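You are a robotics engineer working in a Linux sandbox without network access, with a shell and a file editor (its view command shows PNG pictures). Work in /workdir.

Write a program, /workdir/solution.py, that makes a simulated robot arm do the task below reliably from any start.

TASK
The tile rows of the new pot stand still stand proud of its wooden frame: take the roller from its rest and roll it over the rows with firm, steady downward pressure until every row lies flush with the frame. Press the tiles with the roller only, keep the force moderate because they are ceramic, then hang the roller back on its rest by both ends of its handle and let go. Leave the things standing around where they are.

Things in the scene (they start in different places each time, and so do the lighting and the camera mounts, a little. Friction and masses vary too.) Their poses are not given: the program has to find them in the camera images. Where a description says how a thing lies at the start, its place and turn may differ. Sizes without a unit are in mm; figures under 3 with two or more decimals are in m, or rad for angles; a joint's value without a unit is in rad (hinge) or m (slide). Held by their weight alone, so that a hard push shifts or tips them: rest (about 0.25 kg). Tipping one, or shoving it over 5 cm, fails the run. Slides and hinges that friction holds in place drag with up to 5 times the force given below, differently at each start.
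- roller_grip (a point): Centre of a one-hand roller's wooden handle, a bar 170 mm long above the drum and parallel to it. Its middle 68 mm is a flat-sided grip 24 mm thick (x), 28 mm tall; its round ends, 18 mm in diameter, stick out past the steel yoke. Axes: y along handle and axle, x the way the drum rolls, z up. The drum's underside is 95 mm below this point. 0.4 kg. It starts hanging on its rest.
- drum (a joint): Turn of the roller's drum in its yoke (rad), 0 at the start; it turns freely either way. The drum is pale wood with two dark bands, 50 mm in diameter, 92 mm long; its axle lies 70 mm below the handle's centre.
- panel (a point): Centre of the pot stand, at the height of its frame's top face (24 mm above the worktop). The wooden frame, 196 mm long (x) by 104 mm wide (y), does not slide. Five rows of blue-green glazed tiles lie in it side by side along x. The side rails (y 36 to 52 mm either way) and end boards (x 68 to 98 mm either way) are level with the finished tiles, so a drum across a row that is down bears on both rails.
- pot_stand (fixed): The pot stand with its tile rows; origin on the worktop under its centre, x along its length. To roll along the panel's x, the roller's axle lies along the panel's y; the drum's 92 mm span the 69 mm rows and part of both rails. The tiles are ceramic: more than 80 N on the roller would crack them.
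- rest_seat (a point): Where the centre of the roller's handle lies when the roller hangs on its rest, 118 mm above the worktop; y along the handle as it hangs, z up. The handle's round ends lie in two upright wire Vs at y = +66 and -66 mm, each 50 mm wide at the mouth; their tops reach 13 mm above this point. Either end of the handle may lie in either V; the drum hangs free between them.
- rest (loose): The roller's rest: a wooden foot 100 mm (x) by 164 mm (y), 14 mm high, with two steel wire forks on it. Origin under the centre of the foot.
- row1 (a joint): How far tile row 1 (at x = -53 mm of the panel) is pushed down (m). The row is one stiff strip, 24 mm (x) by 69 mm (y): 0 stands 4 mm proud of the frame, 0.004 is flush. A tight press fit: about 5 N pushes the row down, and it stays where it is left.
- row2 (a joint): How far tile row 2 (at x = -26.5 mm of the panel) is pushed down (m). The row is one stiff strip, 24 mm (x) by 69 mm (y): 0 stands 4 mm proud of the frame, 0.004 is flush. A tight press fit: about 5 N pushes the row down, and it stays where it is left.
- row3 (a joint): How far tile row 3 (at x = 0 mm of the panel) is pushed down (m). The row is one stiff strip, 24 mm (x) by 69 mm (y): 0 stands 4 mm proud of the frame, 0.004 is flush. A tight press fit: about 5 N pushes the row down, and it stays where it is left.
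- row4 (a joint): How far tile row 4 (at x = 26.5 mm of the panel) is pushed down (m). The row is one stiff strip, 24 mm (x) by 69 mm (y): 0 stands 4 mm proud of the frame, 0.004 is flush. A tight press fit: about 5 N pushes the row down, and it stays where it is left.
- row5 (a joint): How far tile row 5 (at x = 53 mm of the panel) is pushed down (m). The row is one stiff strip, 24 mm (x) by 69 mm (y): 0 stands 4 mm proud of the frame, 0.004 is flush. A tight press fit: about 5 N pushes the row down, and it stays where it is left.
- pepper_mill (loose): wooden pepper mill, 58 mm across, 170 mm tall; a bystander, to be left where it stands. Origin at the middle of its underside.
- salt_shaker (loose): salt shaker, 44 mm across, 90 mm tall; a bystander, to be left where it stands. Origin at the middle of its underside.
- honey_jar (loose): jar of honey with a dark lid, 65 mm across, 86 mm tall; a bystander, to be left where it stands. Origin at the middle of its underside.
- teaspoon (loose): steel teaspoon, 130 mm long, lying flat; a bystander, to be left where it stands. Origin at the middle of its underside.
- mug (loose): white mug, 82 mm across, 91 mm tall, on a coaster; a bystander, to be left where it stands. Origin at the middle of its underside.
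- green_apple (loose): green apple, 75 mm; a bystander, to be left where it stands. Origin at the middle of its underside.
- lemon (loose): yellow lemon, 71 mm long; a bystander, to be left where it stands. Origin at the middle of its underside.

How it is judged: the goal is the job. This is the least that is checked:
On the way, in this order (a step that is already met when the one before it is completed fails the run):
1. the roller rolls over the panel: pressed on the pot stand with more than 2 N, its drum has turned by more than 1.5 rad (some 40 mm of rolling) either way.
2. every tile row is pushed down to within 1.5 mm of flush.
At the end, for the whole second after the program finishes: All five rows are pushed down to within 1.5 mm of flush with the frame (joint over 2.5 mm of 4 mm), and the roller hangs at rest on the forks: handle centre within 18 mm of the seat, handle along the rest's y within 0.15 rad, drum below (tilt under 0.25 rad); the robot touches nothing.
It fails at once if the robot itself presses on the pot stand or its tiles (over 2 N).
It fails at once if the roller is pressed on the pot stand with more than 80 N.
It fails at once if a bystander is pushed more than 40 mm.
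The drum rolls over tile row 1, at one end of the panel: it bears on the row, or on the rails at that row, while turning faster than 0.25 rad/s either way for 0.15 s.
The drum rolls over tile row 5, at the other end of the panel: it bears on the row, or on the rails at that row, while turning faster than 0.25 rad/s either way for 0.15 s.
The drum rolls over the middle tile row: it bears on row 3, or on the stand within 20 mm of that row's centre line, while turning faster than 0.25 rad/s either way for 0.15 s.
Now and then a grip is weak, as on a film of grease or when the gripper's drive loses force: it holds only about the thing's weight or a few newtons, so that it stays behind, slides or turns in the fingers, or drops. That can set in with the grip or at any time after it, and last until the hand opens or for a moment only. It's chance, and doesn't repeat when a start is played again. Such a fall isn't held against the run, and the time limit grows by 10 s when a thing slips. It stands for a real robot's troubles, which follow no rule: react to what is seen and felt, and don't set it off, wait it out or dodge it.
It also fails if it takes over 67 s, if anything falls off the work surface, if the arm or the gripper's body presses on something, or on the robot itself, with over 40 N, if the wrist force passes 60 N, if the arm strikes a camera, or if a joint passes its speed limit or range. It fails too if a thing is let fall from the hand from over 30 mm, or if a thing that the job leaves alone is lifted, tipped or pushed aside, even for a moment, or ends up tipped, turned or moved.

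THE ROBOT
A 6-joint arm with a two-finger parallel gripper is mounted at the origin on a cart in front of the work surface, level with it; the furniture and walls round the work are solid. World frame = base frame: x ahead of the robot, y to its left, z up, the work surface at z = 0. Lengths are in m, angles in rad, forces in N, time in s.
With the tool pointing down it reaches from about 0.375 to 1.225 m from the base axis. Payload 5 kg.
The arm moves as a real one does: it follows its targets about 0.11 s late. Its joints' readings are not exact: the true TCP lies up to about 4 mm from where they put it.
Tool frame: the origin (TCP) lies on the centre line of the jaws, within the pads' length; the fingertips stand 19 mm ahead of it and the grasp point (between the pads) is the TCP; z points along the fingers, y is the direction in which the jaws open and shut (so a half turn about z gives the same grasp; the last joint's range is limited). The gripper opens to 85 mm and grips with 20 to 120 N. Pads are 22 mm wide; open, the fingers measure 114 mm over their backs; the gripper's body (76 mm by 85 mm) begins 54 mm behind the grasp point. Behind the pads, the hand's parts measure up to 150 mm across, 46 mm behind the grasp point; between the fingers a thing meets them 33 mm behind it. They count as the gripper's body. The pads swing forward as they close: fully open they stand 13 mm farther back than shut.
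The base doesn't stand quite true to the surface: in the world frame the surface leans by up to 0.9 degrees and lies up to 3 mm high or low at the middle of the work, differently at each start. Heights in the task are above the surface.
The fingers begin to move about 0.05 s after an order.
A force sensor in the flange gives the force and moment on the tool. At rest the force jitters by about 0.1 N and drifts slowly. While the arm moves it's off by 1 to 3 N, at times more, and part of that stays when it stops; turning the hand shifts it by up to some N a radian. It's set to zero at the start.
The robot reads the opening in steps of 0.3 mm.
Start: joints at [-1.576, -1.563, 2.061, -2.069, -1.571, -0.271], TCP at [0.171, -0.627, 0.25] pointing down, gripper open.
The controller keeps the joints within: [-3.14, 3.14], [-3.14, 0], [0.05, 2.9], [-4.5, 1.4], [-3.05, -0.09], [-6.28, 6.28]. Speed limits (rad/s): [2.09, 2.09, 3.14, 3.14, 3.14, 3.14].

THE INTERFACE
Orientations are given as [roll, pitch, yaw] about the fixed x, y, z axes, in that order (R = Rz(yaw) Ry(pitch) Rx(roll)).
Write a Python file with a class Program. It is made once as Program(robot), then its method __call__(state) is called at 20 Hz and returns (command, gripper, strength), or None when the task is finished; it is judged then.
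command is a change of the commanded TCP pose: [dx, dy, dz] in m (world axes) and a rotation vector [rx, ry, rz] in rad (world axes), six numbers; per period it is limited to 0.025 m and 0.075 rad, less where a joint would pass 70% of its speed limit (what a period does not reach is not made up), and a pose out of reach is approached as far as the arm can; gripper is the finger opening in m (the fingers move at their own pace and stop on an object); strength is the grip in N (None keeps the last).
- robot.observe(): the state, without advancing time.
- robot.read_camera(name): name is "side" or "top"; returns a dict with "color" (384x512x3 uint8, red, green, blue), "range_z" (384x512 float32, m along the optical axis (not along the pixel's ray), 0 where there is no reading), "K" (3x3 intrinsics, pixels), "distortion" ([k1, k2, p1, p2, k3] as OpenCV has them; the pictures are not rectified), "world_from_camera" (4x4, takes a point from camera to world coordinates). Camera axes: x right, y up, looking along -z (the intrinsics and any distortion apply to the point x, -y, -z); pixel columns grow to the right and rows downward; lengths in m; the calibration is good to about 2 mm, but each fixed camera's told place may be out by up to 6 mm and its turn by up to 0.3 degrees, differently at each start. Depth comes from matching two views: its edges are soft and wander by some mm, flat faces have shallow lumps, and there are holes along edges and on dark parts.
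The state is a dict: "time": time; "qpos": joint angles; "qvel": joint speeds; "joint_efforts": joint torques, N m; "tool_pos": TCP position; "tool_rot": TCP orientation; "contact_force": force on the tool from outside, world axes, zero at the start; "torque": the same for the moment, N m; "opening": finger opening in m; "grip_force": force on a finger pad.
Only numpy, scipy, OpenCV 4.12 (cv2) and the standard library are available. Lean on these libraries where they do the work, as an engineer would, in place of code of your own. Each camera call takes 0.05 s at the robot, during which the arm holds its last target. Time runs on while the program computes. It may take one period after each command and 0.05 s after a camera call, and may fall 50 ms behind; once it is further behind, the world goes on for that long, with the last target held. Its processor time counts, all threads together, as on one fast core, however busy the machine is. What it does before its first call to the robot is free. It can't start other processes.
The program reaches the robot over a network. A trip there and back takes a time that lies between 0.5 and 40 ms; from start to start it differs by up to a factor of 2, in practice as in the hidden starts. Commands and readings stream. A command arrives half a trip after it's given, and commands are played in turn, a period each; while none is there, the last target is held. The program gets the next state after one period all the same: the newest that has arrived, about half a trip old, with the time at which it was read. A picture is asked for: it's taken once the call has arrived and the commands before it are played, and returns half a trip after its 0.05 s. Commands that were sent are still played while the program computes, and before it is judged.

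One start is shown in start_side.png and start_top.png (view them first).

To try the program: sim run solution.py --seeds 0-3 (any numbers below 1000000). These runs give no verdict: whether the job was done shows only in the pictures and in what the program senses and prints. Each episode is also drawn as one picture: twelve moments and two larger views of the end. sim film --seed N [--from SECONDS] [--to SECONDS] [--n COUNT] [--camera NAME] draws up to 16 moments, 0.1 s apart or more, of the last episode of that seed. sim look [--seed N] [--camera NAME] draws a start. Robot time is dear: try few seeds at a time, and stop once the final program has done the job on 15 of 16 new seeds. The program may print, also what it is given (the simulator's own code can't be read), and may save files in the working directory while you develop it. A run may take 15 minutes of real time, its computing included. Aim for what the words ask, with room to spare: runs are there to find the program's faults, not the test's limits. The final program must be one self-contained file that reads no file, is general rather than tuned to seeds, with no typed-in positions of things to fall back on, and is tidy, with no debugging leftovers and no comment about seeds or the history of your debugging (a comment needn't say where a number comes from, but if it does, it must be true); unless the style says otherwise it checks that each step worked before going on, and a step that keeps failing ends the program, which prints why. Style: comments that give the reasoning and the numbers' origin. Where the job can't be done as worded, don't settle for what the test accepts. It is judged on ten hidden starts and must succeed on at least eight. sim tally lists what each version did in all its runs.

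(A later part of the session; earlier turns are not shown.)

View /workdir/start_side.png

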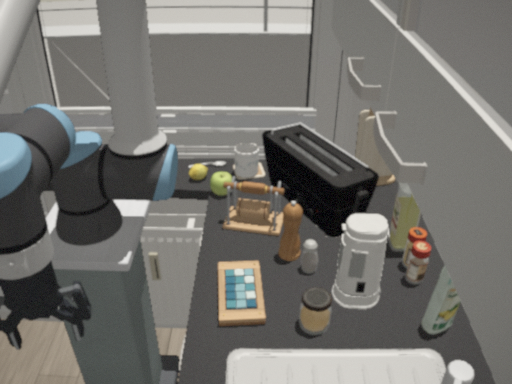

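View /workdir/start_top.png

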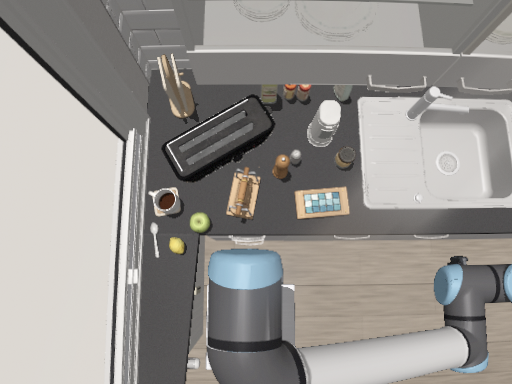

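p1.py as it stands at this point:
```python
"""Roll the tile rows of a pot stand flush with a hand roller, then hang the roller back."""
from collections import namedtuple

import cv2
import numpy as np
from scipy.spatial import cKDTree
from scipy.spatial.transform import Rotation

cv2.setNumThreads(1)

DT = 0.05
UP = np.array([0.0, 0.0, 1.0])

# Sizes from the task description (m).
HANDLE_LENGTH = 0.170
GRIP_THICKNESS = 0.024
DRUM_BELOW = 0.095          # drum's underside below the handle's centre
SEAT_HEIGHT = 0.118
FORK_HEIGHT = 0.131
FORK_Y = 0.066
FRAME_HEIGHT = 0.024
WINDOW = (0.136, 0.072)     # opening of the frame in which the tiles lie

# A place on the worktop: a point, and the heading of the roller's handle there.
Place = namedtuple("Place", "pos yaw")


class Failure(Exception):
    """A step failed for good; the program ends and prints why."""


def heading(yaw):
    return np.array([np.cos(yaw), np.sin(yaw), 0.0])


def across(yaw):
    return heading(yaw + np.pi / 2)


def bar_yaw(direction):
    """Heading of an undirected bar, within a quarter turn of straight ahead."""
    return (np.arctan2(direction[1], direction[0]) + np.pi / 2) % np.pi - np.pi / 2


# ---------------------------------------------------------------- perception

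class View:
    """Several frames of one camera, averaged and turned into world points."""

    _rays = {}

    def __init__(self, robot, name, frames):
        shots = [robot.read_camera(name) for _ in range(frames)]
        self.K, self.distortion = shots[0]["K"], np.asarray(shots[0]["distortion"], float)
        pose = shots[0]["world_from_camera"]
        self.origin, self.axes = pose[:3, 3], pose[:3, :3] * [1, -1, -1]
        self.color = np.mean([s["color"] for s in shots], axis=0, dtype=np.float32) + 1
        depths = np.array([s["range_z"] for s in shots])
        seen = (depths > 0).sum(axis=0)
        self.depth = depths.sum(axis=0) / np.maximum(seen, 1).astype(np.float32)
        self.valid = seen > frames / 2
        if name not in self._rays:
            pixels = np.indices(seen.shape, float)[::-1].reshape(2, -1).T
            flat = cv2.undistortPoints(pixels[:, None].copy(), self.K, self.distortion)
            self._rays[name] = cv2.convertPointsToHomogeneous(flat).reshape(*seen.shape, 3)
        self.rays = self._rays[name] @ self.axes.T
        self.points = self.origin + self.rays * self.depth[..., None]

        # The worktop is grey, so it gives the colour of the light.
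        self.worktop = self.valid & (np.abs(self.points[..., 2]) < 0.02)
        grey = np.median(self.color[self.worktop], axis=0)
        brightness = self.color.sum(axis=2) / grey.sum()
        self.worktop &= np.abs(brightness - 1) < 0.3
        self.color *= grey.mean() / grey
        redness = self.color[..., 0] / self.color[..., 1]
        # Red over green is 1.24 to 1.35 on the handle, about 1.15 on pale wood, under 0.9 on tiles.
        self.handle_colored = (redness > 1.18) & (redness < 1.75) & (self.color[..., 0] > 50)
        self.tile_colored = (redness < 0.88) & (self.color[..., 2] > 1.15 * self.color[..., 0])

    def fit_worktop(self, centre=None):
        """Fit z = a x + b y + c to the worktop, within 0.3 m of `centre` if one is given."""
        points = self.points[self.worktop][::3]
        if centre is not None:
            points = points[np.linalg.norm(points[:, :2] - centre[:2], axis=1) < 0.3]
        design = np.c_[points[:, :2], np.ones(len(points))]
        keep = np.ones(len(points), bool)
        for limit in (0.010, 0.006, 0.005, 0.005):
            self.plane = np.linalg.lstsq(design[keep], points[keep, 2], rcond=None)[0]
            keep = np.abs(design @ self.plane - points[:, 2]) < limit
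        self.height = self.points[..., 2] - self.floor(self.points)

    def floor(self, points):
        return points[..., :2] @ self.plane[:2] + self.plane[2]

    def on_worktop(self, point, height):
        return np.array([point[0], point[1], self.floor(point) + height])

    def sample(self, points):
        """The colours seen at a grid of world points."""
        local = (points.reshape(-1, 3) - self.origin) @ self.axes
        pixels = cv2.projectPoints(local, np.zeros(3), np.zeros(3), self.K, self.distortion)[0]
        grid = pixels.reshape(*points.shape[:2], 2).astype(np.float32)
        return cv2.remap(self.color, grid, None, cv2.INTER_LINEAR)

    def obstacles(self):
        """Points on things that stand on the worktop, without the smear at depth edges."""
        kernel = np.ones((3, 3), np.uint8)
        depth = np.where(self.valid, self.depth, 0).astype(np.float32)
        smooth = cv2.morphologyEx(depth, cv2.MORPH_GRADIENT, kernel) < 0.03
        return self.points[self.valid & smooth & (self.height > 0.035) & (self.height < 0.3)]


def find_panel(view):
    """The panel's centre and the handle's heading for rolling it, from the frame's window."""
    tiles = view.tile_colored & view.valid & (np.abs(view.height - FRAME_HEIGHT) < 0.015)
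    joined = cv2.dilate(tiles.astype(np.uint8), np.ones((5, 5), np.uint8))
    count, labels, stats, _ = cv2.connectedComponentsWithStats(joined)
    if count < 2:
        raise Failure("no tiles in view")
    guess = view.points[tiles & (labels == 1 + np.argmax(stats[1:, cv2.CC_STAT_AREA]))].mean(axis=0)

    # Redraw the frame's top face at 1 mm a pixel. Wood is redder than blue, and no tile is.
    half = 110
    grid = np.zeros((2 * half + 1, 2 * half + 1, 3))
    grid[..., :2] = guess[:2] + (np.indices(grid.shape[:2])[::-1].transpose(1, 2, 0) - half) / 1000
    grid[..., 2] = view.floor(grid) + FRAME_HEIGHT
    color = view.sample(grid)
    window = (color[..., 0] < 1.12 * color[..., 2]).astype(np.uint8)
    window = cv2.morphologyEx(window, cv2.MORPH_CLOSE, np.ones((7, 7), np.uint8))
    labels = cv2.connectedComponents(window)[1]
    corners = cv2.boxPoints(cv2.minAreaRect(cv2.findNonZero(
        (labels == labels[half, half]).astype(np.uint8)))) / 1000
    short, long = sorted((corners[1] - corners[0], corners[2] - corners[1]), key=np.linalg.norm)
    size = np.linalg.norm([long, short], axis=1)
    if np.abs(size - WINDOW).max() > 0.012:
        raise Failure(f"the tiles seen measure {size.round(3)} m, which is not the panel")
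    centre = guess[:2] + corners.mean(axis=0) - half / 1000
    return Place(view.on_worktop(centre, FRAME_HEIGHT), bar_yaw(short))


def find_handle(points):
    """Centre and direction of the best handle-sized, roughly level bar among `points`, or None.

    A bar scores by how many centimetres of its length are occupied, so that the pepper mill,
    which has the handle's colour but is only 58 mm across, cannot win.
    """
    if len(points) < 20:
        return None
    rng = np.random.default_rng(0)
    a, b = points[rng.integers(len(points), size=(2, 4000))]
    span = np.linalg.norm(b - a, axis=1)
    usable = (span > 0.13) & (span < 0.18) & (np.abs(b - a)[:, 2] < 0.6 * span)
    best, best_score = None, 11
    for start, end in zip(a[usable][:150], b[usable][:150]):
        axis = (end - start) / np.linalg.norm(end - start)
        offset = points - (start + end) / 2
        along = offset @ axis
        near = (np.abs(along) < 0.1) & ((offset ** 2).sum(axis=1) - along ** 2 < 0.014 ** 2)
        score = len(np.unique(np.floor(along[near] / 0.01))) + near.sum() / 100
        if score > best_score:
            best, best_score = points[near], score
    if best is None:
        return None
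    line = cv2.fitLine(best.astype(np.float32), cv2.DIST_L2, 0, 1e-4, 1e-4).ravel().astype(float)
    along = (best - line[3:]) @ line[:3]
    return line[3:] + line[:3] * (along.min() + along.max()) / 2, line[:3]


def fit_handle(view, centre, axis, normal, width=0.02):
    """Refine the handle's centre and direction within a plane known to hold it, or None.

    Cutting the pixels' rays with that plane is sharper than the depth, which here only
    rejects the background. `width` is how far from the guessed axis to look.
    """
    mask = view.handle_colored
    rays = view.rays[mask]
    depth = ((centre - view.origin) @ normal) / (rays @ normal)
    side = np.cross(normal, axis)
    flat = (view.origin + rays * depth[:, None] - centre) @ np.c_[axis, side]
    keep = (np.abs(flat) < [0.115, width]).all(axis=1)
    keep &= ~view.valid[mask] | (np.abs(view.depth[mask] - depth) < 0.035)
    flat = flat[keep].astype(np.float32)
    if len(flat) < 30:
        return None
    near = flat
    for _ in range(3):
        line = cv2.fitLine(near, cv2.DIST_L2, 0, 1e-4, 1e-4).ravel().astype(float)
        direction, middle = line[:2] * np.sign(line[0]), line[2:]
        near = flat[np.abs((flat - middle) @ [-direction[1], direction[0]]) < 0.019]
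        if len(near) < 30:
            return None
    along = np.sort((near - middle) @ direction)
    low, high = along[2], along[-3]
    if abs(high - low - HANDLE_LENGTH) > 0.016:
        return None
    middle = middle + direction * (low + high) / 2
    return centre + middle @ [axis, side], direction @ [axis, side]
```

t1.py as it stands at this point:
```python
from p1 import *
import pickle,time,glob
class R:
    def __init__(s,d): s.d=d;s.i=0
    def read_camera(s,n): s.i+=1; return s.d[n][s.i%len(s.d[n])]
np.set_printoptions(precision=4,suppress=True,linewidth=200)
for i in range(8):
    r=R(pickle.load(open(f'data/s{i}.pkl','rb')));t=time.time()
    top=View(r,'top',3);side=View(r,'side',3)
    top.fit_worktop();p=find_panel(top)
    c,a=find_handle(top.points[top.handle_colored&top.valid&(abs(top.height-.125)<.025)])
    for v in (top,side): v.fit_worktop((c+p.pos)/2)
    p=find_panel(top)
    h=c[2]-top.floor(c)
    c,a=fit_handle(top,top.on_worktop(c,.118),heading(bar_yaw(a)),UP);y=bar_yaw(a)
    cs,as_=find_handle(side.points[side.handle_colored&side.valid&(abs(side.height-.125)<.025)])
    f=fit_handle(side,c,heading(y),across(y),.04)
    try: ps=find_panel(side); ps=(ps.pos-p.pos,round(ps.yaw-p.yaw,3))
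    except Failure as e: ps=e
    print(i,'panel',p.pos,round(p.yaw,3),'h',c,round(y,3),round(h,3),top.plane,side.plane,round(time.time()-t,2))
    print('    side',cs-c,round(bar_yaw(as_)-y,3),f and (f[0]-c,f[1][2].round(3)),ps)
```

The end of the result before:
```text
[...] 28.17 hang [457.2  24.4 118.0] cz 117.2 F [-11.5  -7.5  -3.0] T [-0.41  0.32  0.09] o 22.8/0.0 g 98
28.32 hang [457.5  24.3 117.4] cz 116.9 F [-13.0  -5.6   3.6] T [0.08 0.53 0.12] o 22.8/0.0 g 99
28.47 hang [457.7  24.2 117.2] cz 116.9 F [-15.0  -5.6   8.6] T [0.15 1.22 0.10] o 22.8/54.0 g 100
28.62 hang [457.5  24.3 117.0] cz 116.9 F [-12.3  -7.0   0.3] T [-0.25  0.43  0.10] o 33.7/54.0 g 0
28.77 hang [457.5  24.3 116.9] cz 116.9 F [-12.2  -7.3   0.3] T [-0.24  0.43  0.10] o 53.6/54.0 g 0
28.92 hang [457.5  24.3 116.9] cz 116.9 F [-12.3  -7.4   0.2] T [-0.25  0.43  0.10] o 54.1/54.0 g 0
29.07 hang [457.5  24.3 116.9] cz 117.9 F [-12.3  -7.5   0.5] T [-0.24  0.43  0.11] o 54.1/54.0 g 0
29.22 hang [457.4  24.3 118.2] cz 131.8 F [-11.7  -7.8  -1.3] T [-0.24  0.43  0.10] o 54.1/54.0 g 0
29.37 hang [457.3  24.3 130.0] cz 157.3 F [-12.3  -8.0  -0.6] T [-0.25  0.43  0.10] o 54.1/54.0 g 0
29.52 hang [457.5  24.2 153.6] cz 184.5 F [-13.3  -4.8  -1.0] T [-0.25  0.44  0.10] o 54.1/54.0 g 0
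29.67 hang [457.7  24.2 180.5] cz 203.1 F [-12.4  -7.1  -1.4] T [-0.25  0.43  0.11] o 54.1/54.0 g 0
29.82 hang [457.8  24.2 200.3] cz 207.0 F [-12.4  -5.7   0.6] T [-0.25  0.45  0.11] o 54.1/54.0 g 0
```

```bash
cd /workdir; cat > shots.py <<'E'
import pickle,sys,cv2,numpy as np
_,S=pickle.load(open(sys.argv[1],'rb'));L=[];seen=set()
t0=float(sys.argv[2]) if len(sys.argv)>2 else 1
for t,n,c in S:
    if t<t0 or (t,n) in seen: continue
    seen.add((t,n));im=c['color'][...,::-1]
    im=cv2.resize(im[140:332,170:362] if n=='side' else im[110:260,200:350],(500,500),interpolation=cv2.INTER_CUBIC)
    cv2.putText(im,'%.1f'%t,(5,20),0,.7,(0,255,255),2);L.append(im)
L=L[:12]
while len(L)%4:L.append(L[0]*0)
cv2.imwrite('a.png',np.vstack([np.hstack(L[i:i+4]) for i in range(0,len(L),4)]))
E
python3 shots.py data/r15969151.pkl
```

View /workdir/a.png

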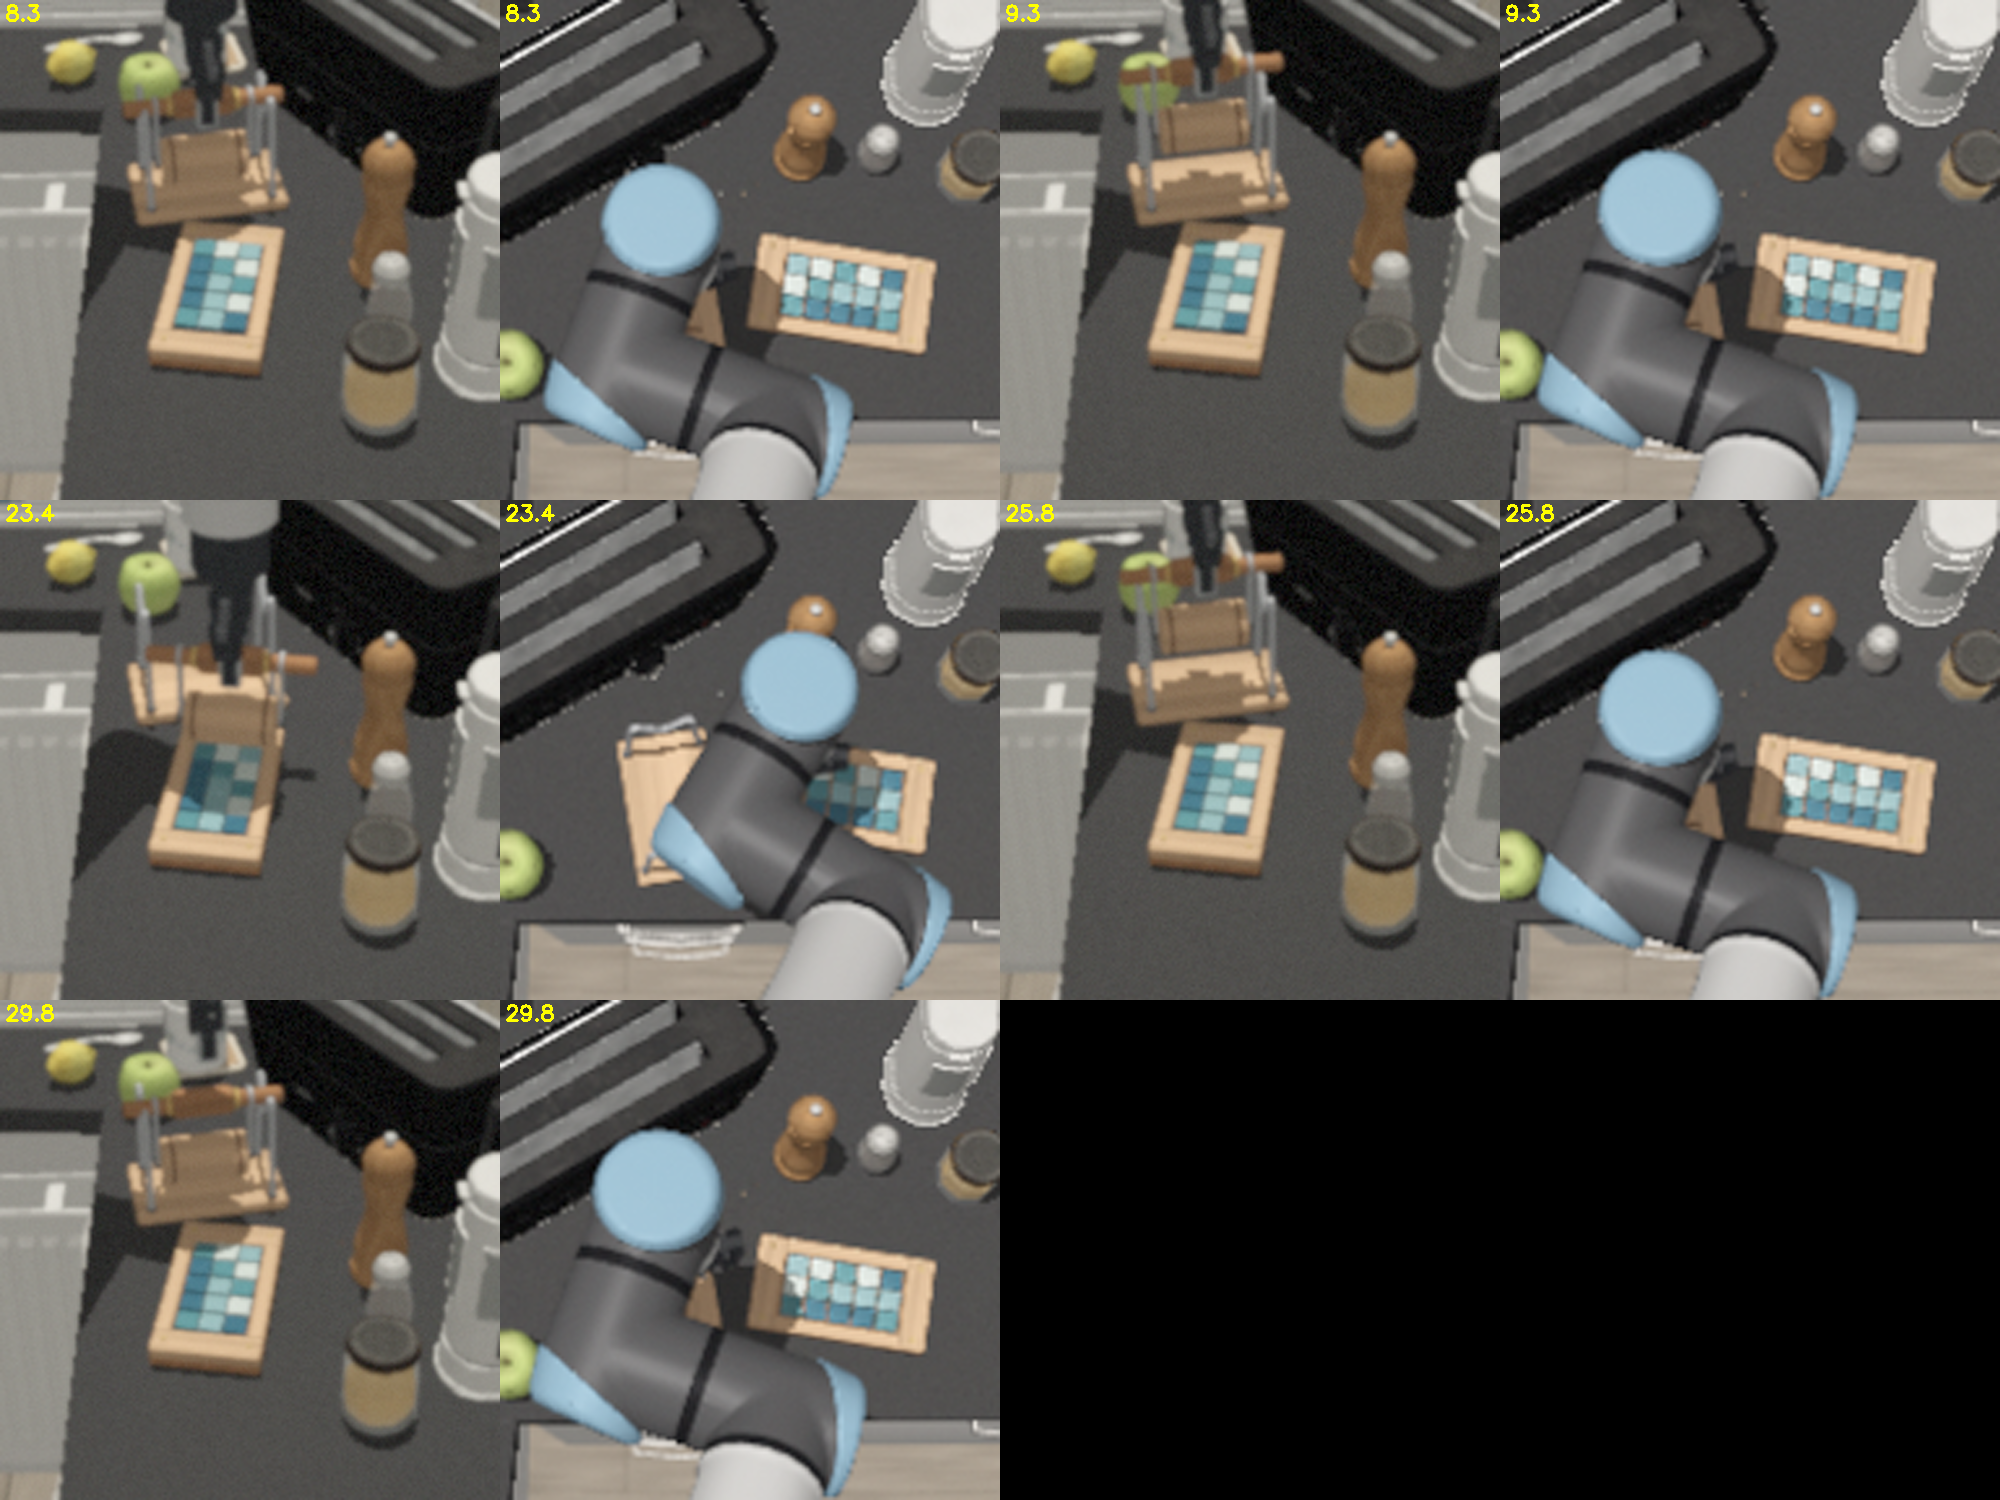

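```bash
cd /workdir; python3 - <<'E'
s=open('p1.py').read()
s=s[:s.index('def fit_handle')]
s=s.replace('''    def sample(self, points):
        """The colours seen at a grid of world points."""
        local = (points.reshape(-1, 3) - self.origin) @ self.axes
        pixels = cv2.projectPoints(local, np.zeros(3), np.zeros(3), self.K, self.distortion)[0]
        grid = pixels.reshape(*points.shape[:2], 2).astype(np.float32)
        return cv2.remap(self.color, grid, None, cv2.INTER_LINEAR)
''','''    def redraw(self, image, centre, right, down, half_size):
        """`image` as it appears on a plane through `centre`, at 1 mm a pixel."""
        size = (2 * half_size[0] + 1, 2 * half_size[1] + 1)
        corner = centre - (half_size[0] * right + half_size[1] * down) / 1000
        to_camera = self.axes.T @ np.c_[right / 1000, down / 1000, corner - self.origin]
        maps = cv2.initUndistortRectifyMap(self.K, self.distortion, np.linalg.inv(to_camera),
                                           np.eye(3), size, cv2.CV_32FC1)
        return cv2.remap(image, *maps, cv2.INTER_LINEAR)
''')
s=s.replace('''    grid = np.zeros((2 * half + 1, 2 * half + 1, 3))
    grid[..., :2] = guess[:2] + (np.indices(grid.shape[:2])[::-1].transpose(1, 2, 0) - half) / 1000
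    grid[..., 2] = view.floor(grid) + FRAME_HEIGHT
    color = view.sample(grid)
''','''    right, down = np.c_[np.eye(2), view.plane[:2]]
    color = view.redraw(view.color, view.on_worktop(guess, FRAME_HEIGHT), right, down, (half, half))
''')
s+='''def fit_handle(view, centre, axis, normal):
    """The handle's centre and direction in a plane known to hold it, or None if it isn't there.

    Matching its outline in that plane is sharper than the depth, which only rejects the
    background here. The search covers 35 mm and 0.5 rad round the guess.
    """
    side = np.cross(normal, axis)
    plane_depth = ((centre - view.origin) @ normal) / (view.rays @ normal)
    mask = view.handle_colored & (~view.valid | (np.abs(view.depth - plane_depth) < 0.035))
    reach, half = 35, np.array([98, 60])
    image = view.redraw(mask.astype(np.float32), centre, axis, side, half + reach)

    # Seen at a slant, a round bar covers more of the plane than its diameter.
    sight = centre - view.origin
    stretch = np.hypot(1, (sight @ side) / (sight @ normal))
    y, x = np.mgrid[-half[1]:half[1] + 1, -half[0]:half[0] + 1]

    def match(angle):
        along = np.abs(x * np.cos(angle) + y * np.sin(angle))
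        off = np.abs(y * np.cos(angle) - x * np.sin(angle))
        outside = np.maximum(along - 500 * HANDLE_LENGTH, off - stretch * np.where(along < 34, 14, 9))
        # Count the outline's inside for, a 7 mm margin against, and skip where a finger may be.
        template = (np.clip(-outside, -0.5, 1) * (outside < 7) * (along > 18)).astype(np.float32)
        scores = cv2.matchTemplate(image, template / template[template > 0].sum(), cv2.TM_CCORR)
        _, score, _, where = cv2.minMaxLoc(scores)
        return score, angle, where

    _, angle, _ = max(map(match, np.linspace(-0.48, 0.48, 13)))
    score, angle, where = max(map(match, angle + np.linspace(-0.048, 0.048, 9)))
    view.score = score
    if score < 0.4:
        return None
    shift = (np.array(where) - reach) / 1000
    return centre + shift @ [axis, side], np.cos(angle) * axis + np.sin(angle) * side
'''
open('p1.py','w').write(s)
E
cat > t1.py <<'E'
from p1 import *
import pickle,time,glob
class R:
    def __init__(s,d): s.d=d;s.i=0
    def read_camera(s,n): s.i+=1; return s.d[n][s.i%len(s.d[n])]
np.set_printoptions(precision=4,suppress=True,linewidth=200)
for i in range(8):
    r=R(pickle.load(open(f'data/s{i}.pkl','rb')))
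    top=View(r,'top',3);side=View(r,'side',3)
    top.fit_worktop();p=find_panel(top)
    c,a=find_handle(top.points[top.handle_colored&top.valid&(abs(top.height-.125)<.025)])
    for v in (top,side): v.fit_worktop((c+p.pos)/2)
    p=find_panel(top);t=time.time()
    c,a=fit_handle(top,top.on_worktop(c,.118),heading(bar_yaw(a)),UP);y=bar_yaw(a);t=time.time()-t
    f=fit_handle(side,c,heading(y),across(y))
    print(i,'panel',p.pos,round(p.yaw,3),'h',c,round(y,3),f and (f[0]-c,f[1][2].round(3)),'%.2f %.2f t%.2f'%(top.score,side.score,t))
L,S=pickle.load(open('data/r15969151.pkl','rb'))
for t in sorted({s[0] for s in S})[1:]:
    st=[l[1] for l in L if l[1]['time']==t][0];y=st['tool_rot'][2];p=st['tool_pos']
    v=View(R({'side':[c for tt,n,c in S if tt==t and n=='side']}),'side',2)
    f=fit_handle(v,p,heading(y),across(y));print(t,f and (f[0]-p,f[1][2]),v.score)
E
OMP_NUM_THREADS=1 python3 t1.py
```

```text
0 panel [ 0.4744 -0.166   0.0257] -0.165 h [0.461  0.0216 0.1211] 0.156 (array([-0.0049, -0.0008,  0.001 ]), np.float64(0.012)) 0.77 0.72 t0.28
1 panel [0.4273 0.0437 0.022 ] 0.286 h [ 0.5493 -0.2054  0.1139] -0.064 (array([ 0.007 , -0.0004, -0.007 ]), np.float64(-0.012)) 0.78 0.79 t0.26
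2 panel [ 0.4628 -0.2745  0.0246] -0.21 h [ 0.4928 -0.0702  0.1211] -0.308 (array([-0.001 ,  0.0003,  0.    ]), np.float64(0.0)) 0.78 0.74 t0.27
3 panel [ 0.517  -0.0881  0.0228] 0.197 h [ 0.4947 -0.3296  0.1166] -0.235 (array([ 0.0019, -0.0005, -0.001 ]), np.float64(0.0)) 0.78 0.78 t0.24
4 panel [ 0.4613 -0.2993  0.024 ] 0.0 h [ 0.4699 -0.0843  0.1174] -0.238 (array([ 0.0049, -0.0012,  0.003 ]), np.float64(0.0)) 0.74 0.75 t0.26
5 panel [0.4677 0.0025 0.0205] -0.359 h [ 0.449  -0.1813  0.1119] -0.33 (array([-0.0028,  0.001 ,  0.006 ]), np.float64(0.012)) 0.72 0.70 t0.28
6 panel [ 0.5207 -0.2648  0.0328] -0.259 h [ 0.4679 -0.0379  0.1274] -0.117 (array([ 0.005 , -0.0006, -0.001 ]), np.float64(-0.012)) 0.69 0.73 t0.23
7 panel [0.4634 0.0363 0.0213] -0.081 h [ 0.4794 -0.1583  0.113 ] 0.219 (array([-0.0049, -0.0011,  0.007 ]), np.float64(0.024)) 0.72 0.71 t0.30
8.275 (array([0.   , 0.   , 0.002]), np.float64(0.02399769606635429)) 0.713284432888031
9.2833 (array([0.   , 0.   , 0.002]), np.float64(0.011999712002073594)) 0.7437363862991333
23.3917 (array([-0.003 ,  0.0005,  0.001 ]), np.float64(0.0)) 0.8257331252098083
25.7583 (array([0.   , 0.   , 0.001]), np.float64(0.01199971200207359)) 0.7204054594039917
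29.8167 None 0.10838379710912704
```

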